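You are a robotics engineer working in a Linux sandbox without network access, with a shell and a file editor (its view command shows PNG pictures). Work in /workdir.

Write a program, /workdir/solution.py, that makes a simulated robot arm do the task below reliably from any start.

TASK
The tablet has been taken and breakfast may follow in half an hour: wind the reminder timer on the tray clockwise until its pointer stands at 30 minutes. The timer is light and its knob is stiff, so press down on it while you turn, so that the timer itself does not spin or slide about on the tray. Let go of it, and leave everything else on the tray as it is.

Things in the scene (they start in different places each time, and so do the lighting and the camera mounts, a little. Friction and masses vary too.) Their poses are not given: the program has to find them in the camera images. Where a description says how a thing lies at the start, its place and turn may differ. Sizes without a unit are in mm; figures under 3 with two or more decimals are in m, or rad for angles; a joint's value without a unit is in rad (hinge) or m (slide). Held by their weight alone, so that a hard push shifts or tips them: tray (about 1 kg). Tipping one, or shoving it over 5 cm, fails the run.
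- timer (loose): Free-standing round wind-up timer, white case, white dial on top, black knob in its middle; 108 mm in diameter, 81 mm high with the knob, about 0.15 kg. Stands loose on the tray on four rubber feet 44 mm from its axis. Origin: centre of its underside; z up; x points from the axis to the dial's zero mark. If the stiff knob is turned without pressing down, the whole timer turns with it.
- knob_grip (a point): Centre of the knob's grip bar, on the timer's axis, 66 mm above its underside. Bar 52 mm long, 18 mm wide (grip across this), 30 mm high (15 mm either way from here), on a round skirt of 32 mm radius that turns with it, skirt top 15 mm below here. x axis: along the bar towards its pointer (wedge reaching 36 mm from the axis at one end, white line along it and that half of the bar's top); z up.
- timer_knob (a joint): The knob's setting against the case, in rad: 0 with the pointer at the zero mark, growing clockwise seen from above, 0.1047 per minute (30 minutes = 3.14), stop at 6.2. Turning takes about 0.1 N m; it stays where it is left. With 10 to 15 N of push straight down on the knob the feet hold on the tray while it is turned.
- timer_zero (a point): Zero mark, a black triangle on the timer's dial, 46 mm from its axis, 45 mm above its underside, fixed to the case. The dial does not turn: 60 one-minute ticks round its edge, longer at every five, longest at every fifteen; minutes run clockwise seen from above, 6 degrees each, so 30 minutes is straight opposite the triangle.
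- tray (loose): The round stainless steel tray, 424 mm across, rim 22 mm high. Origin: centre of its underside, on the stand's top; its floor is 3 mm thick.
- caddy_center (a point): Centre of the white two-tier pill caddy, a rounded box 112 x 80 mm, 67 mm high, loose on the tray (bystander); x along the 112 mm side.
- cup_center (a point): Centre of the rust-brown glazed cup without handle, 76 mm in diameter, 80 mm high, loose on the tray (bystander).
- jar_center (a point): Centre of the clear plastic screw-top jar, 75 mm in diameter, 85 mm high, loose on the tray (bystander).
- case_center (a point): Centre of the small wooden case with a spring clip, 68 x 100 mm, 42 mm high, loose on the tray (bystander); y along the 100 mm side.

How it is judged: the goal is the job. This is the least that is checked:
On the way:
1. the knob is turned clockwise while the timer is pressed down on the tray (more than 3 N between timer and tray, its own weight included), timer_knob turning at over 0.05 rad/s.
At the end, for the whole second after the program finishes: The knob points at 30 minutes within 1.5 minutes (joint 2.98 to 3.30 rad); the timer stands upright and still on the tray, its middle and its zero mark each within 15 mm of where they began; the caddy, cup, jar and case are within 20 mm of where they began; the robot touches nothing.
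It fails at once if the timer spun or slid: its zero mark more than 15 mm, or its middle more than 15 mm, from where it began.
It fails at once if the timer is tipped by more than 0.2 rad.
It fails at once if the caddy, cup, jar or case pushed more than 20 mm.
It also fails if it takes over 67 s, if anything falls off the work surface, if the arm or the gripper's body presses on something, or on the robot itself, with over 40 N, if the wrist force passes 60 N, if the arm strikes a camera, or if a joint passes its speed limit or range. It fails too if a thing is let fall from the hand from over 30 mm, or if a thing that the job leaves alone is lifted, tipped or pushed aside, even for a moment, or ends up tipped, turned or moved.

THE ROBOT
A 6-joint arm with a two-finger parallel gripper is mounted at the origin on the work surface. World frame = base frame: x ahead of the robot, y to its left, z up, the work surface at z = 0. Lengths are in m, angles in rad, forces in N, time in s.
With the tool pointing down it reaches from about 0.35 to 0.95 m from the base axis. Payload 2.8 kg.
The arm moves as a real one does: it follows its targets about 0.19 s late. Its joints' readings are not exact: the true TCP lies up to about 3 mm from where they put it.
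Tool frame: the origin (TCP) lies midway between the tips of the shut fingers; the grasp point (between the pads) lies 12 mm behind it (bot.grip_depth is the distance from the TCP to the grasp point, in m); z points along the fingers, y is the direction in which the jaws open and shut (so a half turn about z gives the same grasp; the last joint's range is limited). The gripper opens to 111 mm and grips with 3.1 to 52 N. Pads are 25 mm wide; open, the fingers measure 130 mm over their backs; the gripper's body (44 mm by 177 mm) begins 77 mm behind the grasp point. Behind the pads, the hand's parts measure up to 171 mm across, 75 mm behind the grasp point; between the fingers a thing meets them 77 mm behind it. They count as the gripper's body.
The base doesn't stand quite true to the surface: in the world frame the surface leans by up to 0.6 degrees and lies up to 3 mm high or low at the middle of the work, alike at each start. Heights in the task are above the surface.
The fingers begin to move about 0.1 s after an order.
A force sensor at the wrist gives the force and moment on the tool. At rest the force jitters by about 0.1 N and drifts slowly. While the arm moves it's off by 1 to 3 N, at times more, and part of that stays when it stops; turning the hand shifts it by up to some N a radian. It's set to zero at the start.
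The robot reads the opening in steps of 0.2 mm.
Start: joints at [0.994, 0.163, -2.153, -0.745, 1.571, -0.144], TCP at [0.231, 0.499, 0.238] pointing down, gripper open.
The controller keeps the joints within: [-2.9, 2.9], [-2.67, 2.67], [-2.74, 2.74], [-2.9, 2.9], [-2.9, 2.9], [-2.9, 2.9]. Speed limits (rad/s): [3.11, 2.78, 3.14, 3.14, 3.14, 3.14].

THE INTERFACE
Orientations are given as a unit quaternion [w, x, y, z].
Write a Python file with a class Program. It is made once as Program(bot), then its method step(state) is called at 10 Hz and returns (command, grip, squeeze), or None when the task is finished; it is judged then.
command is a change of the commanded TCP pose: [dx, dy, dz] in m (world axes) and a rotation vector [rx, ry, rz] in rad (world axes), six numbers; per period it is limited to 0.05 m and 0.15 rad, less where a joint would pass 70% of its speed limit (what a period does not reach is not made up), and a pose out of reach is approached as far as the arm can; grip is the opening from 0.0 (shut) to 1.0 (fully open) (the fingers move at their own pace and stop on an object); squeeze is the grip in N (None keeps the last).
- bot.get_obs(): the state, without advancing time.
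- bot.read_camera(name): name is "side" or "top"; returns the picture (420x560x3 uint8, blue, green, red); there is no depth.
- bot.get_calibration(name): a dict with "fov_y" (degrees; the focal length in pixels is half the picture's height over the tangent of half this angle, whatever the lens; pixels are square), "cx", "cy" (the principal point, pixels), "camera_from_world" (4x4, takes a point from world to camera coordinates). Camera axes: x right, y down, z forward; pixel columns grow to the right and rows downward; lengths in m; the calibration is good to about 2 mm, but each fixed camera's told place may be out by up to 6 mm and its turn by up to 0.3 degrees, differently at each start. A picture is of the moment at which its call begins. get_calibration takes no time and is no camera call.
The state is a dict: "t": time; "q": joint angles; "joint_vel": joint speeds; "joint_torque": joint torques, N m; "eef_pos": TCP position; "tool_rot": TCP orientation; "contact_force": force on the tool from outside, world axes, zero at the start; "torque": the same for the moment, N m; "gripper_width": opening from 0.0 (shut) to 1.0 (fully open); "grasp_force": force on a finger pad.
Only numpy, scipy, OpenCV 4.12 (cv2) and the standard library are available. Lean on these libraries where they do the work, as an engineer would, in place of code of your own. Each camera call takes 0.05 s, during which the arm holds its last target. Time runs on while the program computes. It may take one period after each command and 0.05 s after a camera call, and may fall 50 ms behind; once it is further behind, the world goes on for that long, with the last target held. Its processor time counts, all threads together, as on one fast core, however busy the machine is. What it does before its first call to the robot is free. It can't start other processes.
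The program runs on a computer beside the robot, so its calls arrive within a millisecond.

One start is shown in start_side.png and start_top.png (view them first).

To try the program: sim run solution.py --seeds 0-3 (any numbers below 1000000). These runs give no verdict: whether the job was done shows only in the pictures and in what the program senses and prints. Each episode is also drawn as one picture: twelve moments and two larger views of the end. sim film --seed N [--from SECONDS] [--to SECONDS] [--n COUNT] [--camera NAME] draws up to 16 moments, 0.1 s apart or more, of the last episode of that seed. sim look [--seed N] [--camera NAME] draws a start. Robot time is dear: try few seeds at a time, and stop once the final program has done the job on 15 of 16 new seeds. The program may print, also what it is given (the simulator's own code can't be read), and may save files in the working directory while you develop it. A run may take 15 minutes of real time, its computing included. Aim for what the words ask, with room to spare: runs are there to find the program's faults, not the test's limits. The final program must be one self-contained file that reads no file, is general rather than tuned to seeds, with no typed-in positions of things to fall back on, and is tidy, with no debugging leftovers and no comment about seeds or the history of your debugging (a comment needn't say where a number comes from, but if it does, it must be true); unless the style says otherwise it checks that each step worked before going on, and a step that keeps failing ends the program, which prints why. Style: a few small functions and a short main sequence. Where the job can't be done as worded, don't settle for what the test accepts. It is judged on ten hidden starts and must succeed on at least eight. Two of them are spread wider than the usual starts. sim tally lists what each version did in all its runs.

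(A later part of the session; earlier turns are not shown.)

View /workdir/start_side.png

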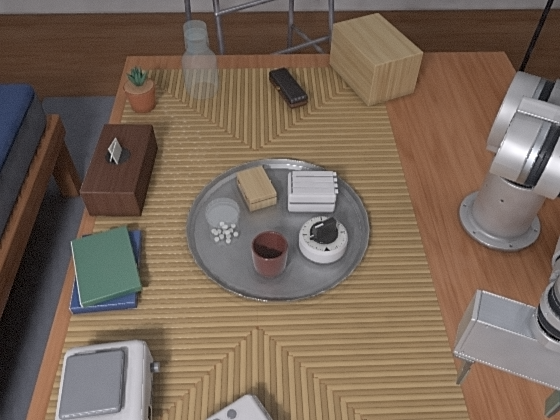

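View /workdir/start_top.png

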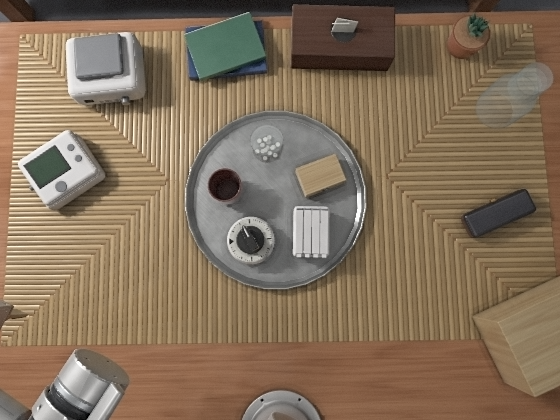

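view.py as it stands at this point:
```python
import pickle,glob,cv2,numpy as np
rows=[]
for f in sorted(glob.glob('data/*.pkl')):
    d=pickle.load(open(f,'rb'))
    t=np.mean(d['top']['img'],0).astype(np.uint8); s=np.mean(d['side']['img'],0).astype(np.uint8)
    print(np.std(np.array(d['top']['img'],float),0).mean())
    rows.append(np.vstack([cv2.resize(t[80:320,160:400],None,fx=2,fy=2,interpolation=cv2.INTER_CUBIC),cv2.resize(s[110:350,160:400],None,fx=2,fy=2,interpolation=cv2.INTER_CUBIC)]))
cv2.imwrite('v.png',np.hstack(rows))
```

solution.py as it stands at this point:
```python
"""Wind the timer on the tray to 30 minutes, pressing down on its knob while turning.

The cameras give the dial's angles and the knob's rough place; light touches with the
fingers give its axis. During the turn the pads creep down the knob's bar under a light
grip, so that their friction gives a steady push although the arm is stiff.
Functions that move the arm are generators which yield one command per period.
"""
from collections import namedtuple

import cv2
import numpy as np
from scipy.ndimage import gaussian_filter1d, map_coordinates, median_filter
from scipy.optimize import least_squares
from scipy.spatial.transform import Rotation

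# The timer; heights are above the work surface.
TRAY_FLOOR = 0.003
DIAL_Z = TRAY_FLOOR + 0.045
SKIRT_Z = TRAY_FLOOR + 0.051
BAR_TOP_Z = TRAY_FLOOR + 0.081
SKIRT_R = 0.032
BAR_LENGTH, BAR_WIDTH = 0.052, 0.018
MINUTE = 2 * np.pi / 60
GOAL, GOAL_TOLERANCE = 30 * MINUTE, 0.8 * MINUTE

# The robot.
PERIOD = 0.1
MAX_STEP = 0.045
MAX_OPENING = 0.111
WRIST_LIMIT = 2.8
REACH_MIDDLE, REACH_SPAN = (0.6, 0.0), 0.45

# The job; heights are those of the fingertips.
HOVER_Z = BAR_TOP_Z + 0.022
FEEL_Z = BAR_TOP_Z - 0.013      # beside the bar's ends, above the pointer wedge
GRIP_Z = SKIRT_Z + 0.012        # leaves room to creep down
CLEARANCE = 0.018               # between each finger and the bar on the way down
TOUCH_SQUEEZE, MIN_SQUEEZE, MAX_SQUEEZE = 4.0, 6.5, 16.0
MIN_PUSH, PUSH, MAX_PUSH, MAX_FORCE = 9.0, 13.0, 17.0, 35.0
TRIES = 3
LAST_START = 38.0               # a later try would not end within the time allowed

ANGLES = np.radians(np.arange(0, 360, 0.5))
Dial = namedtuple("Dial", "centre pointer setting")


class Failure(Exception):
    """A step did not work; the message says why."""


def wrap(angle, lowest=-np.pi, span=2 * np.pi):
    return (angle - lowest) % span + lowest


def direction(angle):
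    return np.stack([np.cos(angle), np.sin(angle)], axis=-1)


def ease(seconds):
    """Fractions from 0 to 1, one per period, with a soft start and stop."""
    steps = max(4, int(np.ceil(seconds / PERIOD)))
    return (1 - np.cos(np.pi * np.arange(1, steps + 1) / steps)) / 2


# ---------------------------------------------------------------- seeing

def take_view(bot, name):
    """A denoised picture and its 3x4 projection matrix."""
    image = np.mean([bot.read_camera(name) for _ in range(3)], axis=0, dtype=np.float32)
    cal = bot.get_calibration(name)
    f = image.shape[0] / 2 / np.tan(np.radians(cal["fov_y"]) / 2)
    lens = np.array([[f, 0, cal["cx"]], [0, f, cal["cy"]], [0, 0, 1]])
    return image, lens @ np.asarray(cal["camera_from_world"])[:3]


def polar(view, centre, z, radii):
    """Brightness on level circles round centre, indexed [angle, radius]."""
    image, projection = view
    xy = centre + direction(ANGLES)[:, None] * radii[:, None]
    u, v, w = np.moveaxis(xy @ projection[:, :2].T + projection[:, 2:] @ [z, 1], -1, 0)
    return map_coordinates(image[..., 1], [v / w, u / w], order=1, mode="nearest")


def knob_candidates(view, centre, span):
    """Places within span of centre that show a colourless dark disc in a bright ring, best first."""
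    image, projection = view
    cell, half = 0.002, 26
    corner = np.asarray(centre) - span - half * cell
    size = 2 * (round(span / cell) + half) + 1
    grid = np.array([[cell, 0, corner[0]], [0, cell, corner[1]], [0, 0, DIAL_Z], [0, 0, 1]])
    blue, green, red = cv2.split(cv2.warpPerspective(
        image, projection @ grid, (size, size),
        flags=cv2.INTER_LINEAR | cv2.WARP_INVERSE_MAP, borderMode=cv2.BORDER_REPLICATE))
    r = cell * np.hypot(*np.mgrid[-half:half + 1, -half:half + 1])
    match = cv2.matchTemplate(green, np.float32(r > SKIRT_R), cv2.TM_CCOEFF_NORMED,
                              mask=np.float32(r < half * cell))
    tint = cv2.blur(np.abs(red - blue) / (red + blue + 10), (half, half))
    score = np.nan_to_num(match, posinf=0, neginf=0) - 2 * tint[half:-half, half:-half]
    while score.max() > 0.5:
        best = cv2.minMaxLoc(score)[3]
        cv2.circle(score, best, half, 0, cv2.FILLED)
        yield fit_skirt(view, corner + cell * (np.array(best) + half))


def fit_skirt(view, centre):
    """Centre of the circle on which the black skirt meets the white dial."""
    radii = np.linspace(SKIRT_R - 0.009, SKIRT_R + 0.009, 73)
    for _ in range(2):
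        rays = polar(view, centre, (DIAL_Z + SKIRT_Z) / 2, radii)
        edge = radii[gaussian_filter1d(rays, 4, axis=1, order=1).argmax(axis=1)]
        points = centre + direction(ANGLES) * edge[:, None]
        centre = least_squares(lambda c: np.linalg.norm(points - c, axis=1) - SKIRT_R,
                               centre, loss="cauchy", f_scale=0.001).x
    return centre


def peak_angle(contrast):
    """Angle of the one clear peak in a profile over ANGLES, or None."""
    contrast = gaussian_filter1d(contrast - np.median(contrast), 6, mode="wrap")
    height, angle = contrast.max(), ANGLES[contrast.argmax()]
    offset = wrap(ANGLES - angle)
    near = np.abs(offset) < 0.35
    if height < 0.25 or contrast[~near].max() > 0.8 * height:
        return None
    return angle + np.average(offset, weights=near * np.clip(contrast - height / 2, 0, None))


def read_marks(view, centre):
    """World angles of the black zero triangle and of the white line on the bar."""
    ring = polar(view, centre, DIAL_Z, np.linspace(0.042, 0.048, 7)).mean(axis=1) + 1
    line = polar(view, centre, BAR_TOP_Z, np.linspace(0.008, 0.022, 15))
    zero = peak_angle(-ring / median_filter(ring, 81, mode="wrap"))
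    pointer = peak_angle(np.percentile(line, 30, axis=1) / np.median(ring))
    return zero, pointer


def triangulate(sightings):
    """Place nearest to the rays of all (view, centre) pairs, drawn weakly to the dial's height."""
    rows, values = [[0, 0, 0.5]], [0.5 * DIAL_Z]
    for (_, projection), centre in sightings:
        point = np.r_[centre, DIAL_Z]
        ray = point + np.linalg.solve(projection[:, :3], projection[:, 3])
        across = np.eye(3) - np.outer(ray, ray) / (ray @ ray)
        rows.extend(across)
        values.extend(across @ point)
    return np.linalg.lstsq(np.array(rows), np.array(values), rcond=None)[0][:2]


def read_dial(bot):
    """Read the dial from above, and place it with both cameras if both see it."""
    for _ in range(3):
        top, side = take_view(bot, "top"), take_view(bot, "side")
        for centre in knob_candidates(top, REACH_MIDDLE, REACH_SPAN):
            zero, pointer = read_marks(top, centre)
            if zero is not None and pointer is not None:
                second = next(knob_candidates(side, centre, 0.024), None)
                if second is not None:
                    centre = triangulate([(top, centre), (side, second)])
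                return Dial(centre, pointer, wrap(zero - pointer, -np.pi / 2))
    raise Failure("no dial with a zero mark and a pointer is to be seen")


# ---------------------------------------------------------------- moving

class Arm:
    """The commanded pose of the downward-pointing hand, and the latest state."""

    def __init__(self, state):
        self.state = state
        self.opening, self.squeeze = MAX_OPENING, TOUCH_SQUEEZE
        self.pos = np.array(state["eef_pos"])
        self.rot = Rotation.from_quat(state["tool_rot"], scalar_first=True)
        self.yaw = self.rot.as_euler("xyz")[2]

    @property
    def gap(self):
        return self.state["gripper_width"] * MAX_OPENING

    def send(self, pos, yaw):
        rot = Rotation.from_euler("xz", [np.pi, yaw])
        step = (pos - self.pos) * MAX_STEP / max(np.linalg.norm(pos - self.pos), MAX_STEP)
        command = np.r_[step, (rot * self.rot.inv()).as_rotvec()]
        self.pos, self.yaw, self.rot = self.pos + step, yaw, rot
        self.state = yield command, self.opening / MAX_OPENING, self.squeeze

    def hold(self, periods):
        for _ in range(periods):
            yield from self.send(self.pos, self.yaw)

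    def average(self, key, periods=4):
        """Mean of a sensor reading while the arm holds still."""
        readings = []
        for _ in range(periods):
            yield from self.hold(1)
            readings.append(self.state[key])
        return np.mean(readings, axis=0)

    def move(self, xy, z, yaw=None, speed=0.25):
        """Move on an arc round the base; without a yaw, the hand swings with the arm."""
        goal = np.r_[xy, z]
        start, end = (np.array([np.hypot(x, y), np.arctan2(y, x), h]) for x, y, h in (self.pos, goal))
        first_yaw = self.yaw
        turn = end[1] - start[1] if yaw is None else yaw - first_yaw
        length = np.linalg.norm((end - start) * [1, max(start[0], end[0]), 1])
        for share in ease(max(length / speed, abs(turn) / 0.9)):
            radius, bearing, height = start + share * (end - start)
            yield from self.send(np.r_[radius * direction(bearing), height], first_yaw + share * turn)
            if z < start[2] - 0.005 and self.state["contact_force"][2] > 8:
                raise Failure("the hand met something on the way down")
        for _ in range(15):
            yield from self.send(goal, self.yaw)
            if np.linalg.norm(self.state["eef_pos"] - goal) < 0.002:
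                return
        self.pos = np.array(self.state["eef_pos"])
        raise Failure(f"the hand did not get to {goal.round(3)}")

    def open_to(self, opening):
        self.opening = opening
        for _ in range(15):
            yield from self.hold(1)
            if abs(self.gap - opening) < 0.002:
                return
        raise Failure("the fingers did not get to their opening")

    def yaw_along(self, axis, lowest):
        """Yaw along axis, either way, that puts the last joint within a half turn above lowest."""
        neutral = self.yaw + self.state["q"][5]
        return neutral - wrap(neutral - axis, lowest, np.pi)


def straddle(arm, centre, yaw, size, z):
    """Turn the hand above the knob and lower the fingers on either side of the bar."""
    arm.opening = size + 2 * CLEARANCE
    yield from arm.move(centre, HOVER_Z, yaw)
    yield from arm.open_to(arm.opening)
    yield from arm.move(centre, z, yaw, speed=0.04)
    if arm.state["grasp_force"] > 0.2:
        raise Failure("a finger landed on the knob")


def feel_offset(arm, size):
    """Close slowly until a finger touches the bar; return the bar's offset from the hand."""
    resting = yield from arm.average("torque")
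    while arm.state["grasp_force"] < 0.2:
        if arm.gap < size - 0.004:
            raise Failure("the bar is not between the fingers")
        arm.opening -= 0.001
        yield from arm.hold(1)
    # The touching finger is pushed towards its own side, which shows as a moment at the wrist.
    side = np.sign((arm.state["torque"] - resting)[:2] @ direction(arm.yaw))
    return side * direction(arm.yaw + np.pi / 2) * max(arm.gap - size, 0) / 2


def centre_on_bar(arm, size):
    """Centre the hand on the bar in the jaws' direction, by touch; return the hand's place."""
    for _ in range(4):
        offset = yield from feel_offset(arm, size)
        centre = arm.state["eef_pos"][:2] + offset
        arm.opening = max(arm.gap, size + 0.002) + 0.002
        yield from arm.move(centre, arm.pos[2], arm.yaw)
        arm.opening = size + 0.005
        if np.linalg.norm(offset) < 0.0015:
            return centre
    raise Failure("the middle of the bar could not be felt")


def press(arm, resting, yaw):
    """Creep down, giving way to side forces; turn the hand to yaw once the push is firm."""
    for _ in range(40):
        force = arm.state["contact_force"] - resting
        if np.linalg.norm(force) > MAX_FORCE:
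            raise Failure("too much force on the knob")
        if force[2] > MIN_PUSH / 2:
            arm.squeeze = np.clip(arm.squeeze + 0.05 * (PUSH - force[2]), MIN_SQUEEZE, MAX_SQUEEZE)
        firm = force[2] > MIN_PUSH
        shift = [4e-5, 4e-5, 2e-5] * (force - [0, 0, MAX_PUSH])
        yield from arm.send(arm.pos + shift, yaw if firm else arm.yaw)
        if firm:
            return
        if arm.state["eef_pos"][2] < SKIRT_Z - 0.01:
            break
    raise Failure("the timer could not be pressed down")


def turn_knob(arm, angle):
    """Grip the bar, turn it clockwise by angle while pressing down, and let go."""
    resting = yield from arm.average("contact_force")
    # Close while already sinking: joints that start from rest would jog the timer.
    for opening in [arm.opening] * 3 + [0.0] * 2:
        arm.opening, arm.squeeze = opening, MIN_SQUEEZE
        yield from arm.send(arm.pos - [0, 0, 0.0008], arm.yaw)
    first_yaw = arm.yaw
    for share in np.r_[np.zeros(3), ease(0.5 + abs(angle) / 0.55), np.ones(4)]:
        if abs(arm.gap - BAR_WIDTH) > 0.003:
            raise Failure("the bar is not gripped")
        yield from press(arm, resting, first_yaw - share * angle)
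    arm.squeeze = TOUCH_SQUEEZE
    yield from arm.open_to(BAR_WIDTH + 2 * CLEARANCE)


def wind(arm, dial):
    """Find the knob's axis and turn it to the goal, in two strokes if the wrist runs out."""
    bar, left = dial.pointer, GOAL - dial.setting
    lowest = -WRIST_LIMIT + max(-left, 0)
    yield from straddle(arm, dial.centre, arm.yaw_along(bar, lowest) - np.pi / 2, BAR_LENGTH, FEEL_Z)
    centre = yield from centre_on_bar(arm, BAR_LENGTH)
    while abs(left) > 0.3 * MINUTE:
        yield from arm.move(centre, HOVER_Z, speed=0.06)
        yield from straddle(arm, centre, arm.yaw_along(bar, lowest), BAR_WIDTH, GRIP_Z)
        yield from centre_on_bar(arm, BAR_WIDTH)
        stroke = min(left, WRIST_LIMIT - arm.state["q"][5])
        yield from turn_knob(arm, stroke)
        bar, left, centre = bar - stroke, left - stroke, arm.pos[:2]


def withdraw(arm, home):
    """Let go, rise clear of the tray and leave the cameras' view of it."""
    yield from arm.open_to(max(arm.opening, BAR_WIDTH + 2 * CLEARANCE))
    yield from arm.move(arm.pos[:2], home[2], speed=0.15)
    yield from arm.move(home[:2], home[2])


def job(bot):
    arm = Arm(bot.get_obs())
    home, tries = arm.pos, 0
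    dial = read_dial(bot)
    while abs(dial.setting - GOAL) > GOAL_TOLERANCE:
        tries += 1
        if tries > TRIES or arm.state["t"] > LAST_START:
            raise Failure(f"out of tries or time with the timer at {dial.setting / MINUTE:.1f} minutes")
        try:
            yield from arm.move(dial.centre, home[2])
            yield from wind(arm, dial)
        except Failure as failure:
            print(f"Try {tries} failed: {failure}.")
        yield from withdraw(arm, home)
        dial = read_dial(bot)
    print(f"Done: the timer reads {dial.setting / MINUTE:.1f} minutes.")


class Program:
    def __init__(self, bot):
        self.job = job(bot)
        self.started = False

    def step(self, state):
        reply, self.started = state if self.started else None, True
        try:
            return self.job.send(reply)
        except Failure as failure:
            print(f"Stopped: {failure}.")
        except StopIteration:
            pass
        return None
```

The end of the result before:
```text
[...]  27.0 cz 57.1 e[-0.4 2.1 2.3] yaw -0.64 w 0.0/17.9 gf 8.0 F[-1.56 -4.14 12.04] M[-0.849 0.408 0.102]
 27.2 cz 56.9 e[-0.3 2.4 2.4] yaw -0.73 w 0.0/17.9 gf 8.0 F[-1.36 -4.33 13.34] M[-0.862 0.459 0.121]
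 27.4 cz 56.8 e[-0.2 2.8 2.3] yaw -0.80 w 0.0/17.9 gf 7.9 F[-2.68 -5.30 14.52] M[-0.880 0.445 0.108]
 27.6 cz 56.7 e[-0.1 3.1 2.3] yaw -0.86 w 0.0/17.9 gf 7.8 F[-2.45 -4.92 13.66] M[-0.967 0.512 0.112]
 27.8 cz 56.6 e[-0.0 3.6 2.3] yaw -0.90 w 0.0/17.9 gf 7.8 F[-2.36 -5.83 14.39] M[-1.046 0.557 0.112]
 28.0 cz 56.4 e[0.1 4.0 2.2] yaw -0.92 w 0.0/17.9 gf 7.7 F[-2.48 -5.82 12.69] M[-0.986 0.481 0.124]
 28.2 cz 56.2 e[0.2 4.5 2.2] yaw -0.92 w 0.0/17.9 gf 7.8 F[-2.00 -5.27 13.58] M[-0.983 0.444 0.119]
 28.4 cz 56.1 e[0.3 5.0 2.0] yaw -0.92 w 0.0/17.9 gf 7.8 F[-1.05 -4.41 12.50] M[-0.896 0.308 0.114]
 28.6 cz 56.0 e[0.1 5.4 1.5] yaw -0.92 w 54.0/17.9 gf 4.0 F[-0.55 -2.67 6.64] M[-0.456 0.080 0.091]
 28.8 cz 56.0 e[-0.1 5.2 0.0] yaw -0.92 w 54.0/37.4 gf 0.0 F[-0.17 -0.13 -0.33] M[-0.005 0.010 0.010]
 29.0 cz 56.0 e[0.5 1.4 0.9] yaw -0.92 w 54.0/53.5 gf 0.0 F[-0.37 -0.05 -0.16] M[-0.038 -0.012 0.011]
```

```bash
cd /workdir; python3 - <<'E'
s=open('solution.py').read()
def rep(a,b):
    global s
    assert s.count(a)==1,a
    s=s.replace(a,b)
rep("[4e-5, 4e-5, 2e-5] * (force","GIVE * (force")
rep("TRIES = 3\n","GIVE = np.array([1e-5, 1e-5, 2e-5])     # m per N and period, along x, y and z\nTRIES = 3\n")
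rep("self.state = yield command","yield command")
rep("if arm.gap < size - 0.004:","if arm.opening < size - 0.005:")
rep("score.max() > 0.5","score.max() > 0.4")
rep('''    arm.opening = size + 2 * CLEARANCE
    yield from arm.move(centre, HOVER_Z, yaw)
''','''    if arm.pos[2] < HOVER_Z - 0.005:
        yield from arm.move(arm.pos[:2], HOVER_Z, speed=0.06)
    arm.opening = size + 2 * CLEARANCE
    yield from arm.move(centre, HOVER_Z, yaw)
''')
a=s.index('def wind(');b=s.index('def withdraw')
s=s[:a]+'''def grip_yaw(arm, bar, angle):
    """Yaw for gripping the bar that leaves the wrist most room for a clockwise turn by angle."""
    return arm.yaw_along(bar, -WRIST_LIMIT + max(-angle, 0))


def find_middle(arm, dial):
    """Feel for the bar's ends and return the place midway between them."""
    yaw = grip_yaw(arm, dial.pointer, GOAL - dial.setting) - np.pi / 2
    yield from straddle(arm, dial.centre, yaw, BAR_LENGTH, FEEL_Z)
    centre = yield from centre_on_bar(arm, BAR_LENGTH)
    yield from arm.open_to(BAR_LENGTH + CLEARANCE)
    return centre


def wind(arm, dial, centre):
    """Turn the knob to the goal, in two strokes if the wrist runs out; return its axis."""
    bar, left = dial.pointer, GOAL - dial.setting
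    while abs(left) > 0.3 * MINUTE:
        yield from straddle(arm, centre, grip_yaw(arm, bar, left), BAR_WIDTH, GRIP_Z)
        centre = yield from centre_on_bar(arm, BAR_WIDTH)
        stroke = min(left, WRIST_LIMIT - arm.state["q"][5])
        yield from turn_knob(arm, stroke)
        bar, left = bar - stroke, left - stroke
    return centre


'''+s[b:]
rep('''def job(bot):
    arm = Arm(bot.get_obs())
    home, tries = arm.pos, 0
''','''def job(bot, arm):
    home, centre, tries = arm.pos, None, 0
''')
rep('''            yield from wind(arm, dial)
        except Failure as failure:
            print(f"Try {tries} failed: {failure}.")
''','''            if centre is None:
                centre = yield from find_middle(arm, dial)
            centre = yield from wind(arm, dial, centre)
        except Failure as failure:
            print(f"Try {tries} failed: {failure}.")
            centre = None
''')
s=s[:s.index('class Program')]+'''class Program:
    def __init__(self, bot):
        self.arm = Arm(bot.get_obs())
        self.job = job(bot, self.arm)

    def step(self, state):
        self.arm.state = state
        try:
            return next(self.job, None)
        except Failure as failure:
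            print(f"Stopped: {failure}.")
            return None
'''
open('solution.py','w').write(s)
t=open('dbg_tail.py').read()
t=t.replace("def job(bot):\n    yield from _job(bot)","def job(bot,arm):\n    yield from _job(bot,arm)\n    print('stray contacts',[(round(l[0],1),g,round(l[16],1)) for l,g in zip(_LOG,_TAG) if (l[16]>0 or l[11]>5) and not any(k in g for k in('turn_kno','feel_off','centre_o'))])")
open('dbg_tail.py','w').write(t)
E
mkdir -p looks; for s in $(seq 100 159); do p=$(sim look --seed $s --camera top | sed 's/picture: //'); cp $p looks/$s.png; done
cat > tv3.py <<'E'
from solution import *
import pickle,glob
d=pickle.load(open(sorted(glob.glob('data/*.pkl'))[0],'rb'))
class B:
    def __init__(s,im): s.im=im
    def read_camera(s,n): return s.im if n=='top' else s.im*0
    def get_calibration(s,n): return d[n]['cal']
tiles=[];C=[]
for f in sorted(glob.glob('looks/*.png')):
    im=cv2.imread(f);assert im.shape==(420,560,3)
    out=[]
    for g in([1,1,1],[.4,.4,.4],[1.5,1.5,1.5],[.8,1,1.2],[1.2,1,.8]):
        try: r=read_dial(B(np.uint8(np.clip(im*np.array(g),0,255))));out.append(round(float(r.setting/MINUTE),1))
        except Failure: out.append(None)
    r=read_dial(B(im));C.append([*r.centre,r.setting/MINUTE])
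    if None in out or np.ptp(out)>.4: print(f,out)
    P=take_view(B(im),'top')[1]
    pr=lambda xy,z:(lambda h:h[:2]/h[2])(P@np.r_[xy,z,1])
    c=pr(r.centre,DIAL_Z);t=cv2.resize(cv2.getRectSubPix(im,(64,64),tuple(c)),(192,192),interpolation=cv2.INTER_CUBIC)
    for a,z,rr,col in((r.pointer,BAR_TOP_Z,.026,(0,0,255)),(r.pointer+r.setting,DIAL_Z,.056,(0,255,0))):
        cv2.circle(t,tuple(np.round((pr(r.centre+direction(a)*rr,z)-c)*3+95.5).astype(int)),3,col,-1)
    tiles.append(t)
print(np.min(C,0),np.max(C,0))
cv2.imwrite('v.png',np.vstack([np.hstack(tiles[i:i+10]) for i in range(0,60,10)]))
E
python3 tv3.py
```

View /workdir/v.png

```text
looks/106.png [9.2, 9.2, 9.7, 9.2, 9.2]
looks/142.png [10.5, 10.5, 10.5, None, 10.5]
[ 0.41306095 -0.31732161  2.97970475] [ 0.71052019  0.21978435 11.3606074 ]
```

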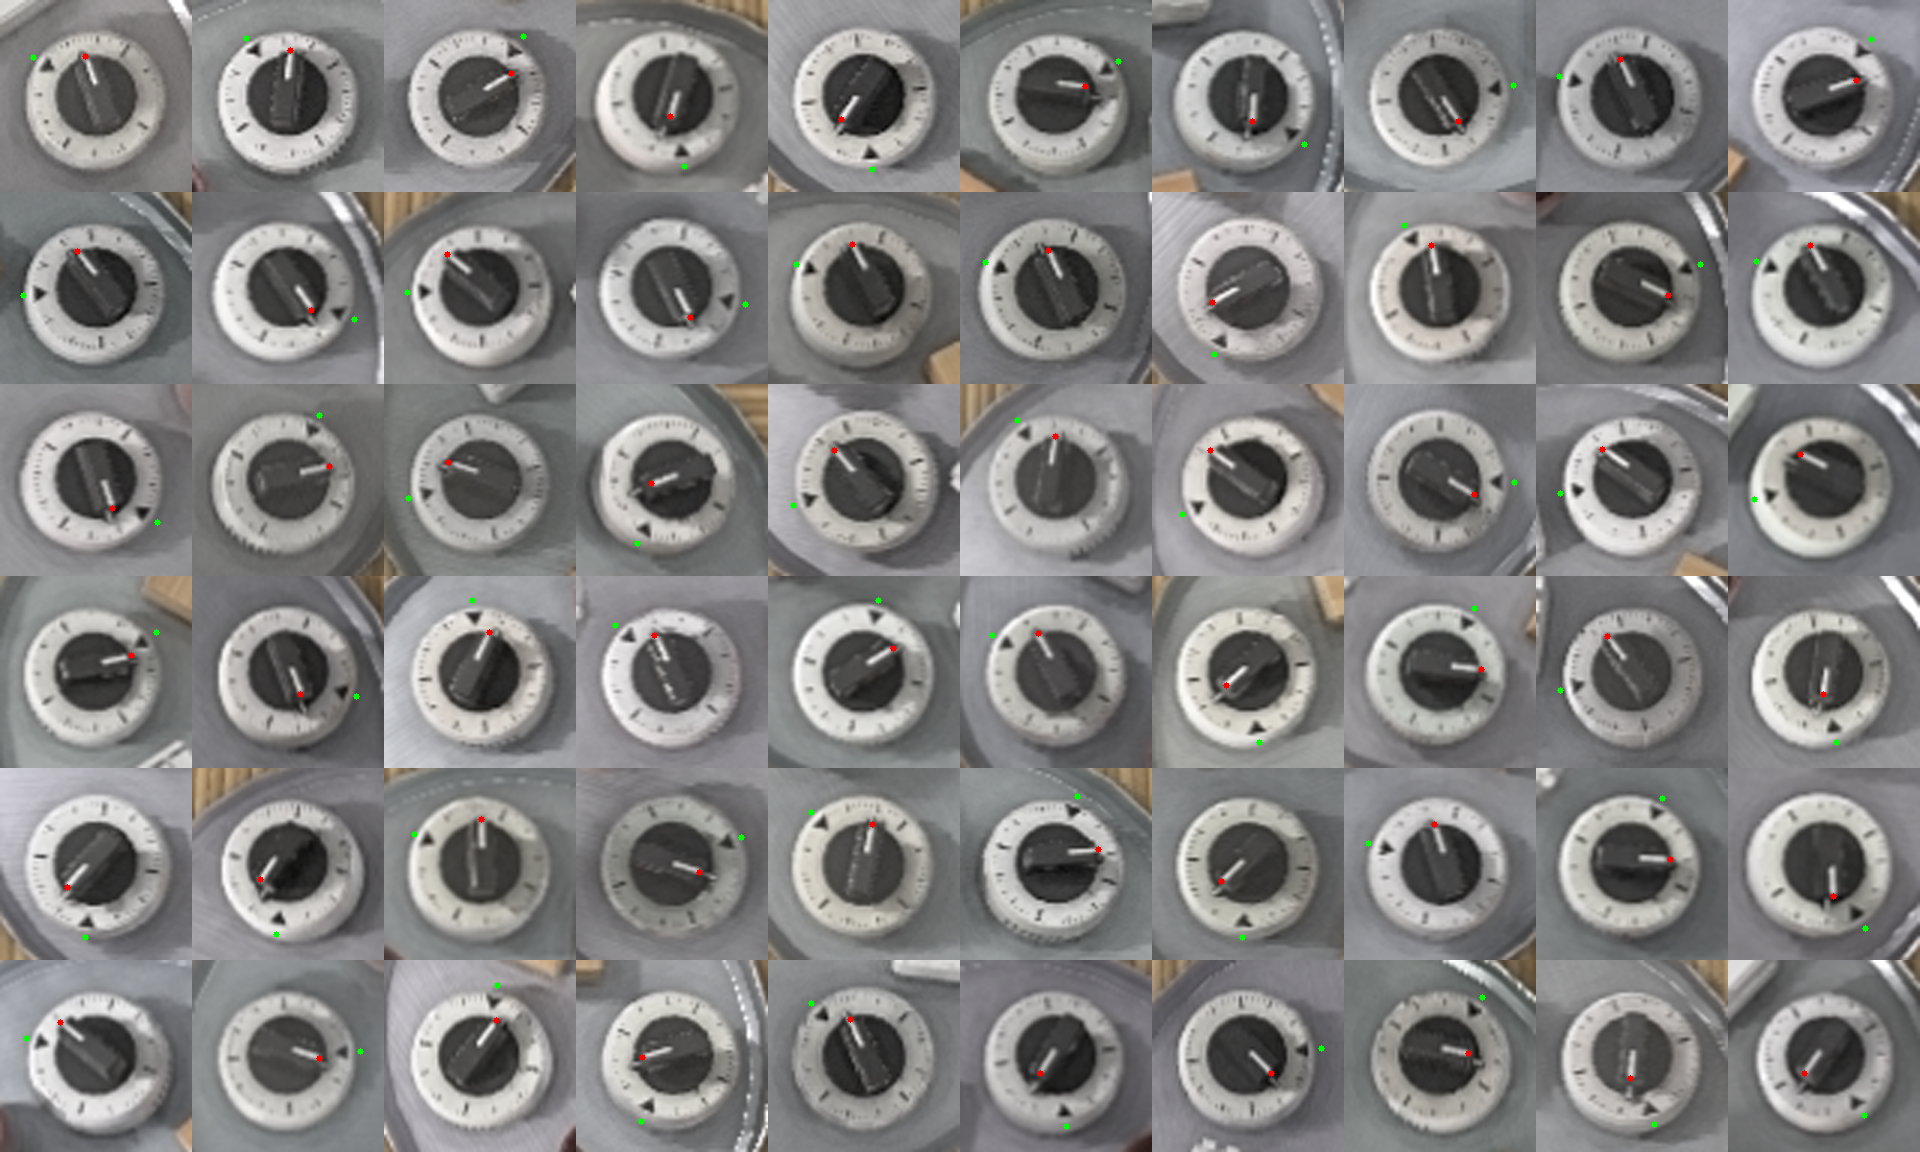

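```bash
cd /workdir; mk(){ cat solution.py dbg_tail.py > $1; cat >> $1 <<E
_rd2=read_dial
def read_dial(bot):
    d=_rd2(bot)
    return d._replace($2) if len(_D)==1 else d
E
}; mk i1.py "setting=d.setting-2*MINUTE"; mk i2.py "setting=d.setting+2*MINUTE"; mk i3.py "centre=d.centre+direction(d.pointer+np.pi/2)*0.035"
sim run i1.py --seeds 6 | grep -v drawn; sim run i2.py --seeds 12| grep -v drawn; sim run i3.py --seeds 13| grep -v drawn
```

```text
seed 6: ran (61.08 s, 0.17 s of it while the program computed)
  peaks (forces smoothed over 0.04 s; joint_speed as a share of its limit): {'wrist_N': 14.75, 'joint_speed': 0.44}
  printed:
    feel 52 t=11.0 gap 56.2 [-0.1 -2.1]
    feel 52 t=12.5 gap 52.2 [0.  0.1]
    feel 18 t=21.2 gap 20.1 [-1.1  0. ]
    turn 2.68 from q6 -2.03: Fz 9.3..14.6 lat max 8.1 mean 4.2 Mz 0.11 hand shift [-0.6 -1.3 -9.9] from vision [-1.2  0.2]
    feel 18 t=49.5 gap 18.1 [0.1 0. ]
    turn -0.24 from q6 -2.49: Fz 10.3..13.5 lat max 5.9 mean 4.9 Mz -0.10 hand shift [-0.8  0.1 -5.8] from vision [-3.2  0.9]
    Done: the timer reads 30.1 minutes.
    stray contacts []
    at [ 0.629 -0.238] settings [6.45, 32.29, 30.09] moved mm [ 3.1 -0. ] spun deg 1.6
1 run
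seed 12: ran (51.86 s, 0.16 s of it while the program computed)
  peaks (forces smoothed over 0.04 s; joint_speed as a share of its limit): {'wrist_N': 17.09, 'joint_speed': 0.45}
  printed:
    feel 52 t=8.7 gap 63.2 [-1.9 -5.3]
    feel 52 t=10.3 gap 52.2 [-0.  -0.1]
    feel 18 t=18.9 gap 20.1 [-1.   0.4]
    turn 1.87 from q6 -1.29: Fz 11.9..15.2 lat max 7.3 mean 2.6 Mz 0.12 hand shift [-1.1  0.3 -7.3] from vision [-2.2 -4.8]
    feel 18 t=42.0 gap 19.2 [-0.4 -0.5]
    turn 0.20 from q6 -2.57: Fz 10.1..14.0 lat max 7.2 mean 6.2 Mz 0.10 hand shift [-1.  -0.1 -5.4] from vision [-3.2 -4.6]
    Done: the timer reads 29.9 minutes.
    stray contacts []
    at [0.517 0.05 ] settings [10.18, 28.08, 29.86] moved mm [1.1 0.1] spun deg 0.8
1 run
seed 13: ran (46.79 s, 0.19 s of it while the program computed)
  peaks (forces smoothed over 0.04 s; joint_speed as a share of its limit): {'wrist_N': 15.37, 'joint_speed': 0.43}
  printed:
    Try 1 failed: the bar is not between the fingers.
    feel 52 t=22.0 gap 61.2 [-2.6 -3.8]
    feel 52 t=23.6 gap 52.2 [0.  0.1]
    feel 18 t=32.1 gap 21.2 [ 1.3 -0.9]
    feel 18 t=33.6 gap 18.1 [-0.1  0. ]
    turn 2.29 from q6 -0.76: Fz 11.1..14.4 lat max 5.7 mean 4.4 Mz 0.10 hand shift [-1.9 -0.7 -8.8] from vision [-0.8 -3.4]
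    Done: the timer reads 29.7 minutes.
    stray contacts []
    at [0.431 0.172] settings [8.12, 8.11, 29.66] moved mm [1.3 1.3] spun deg -0.9
1 run
```

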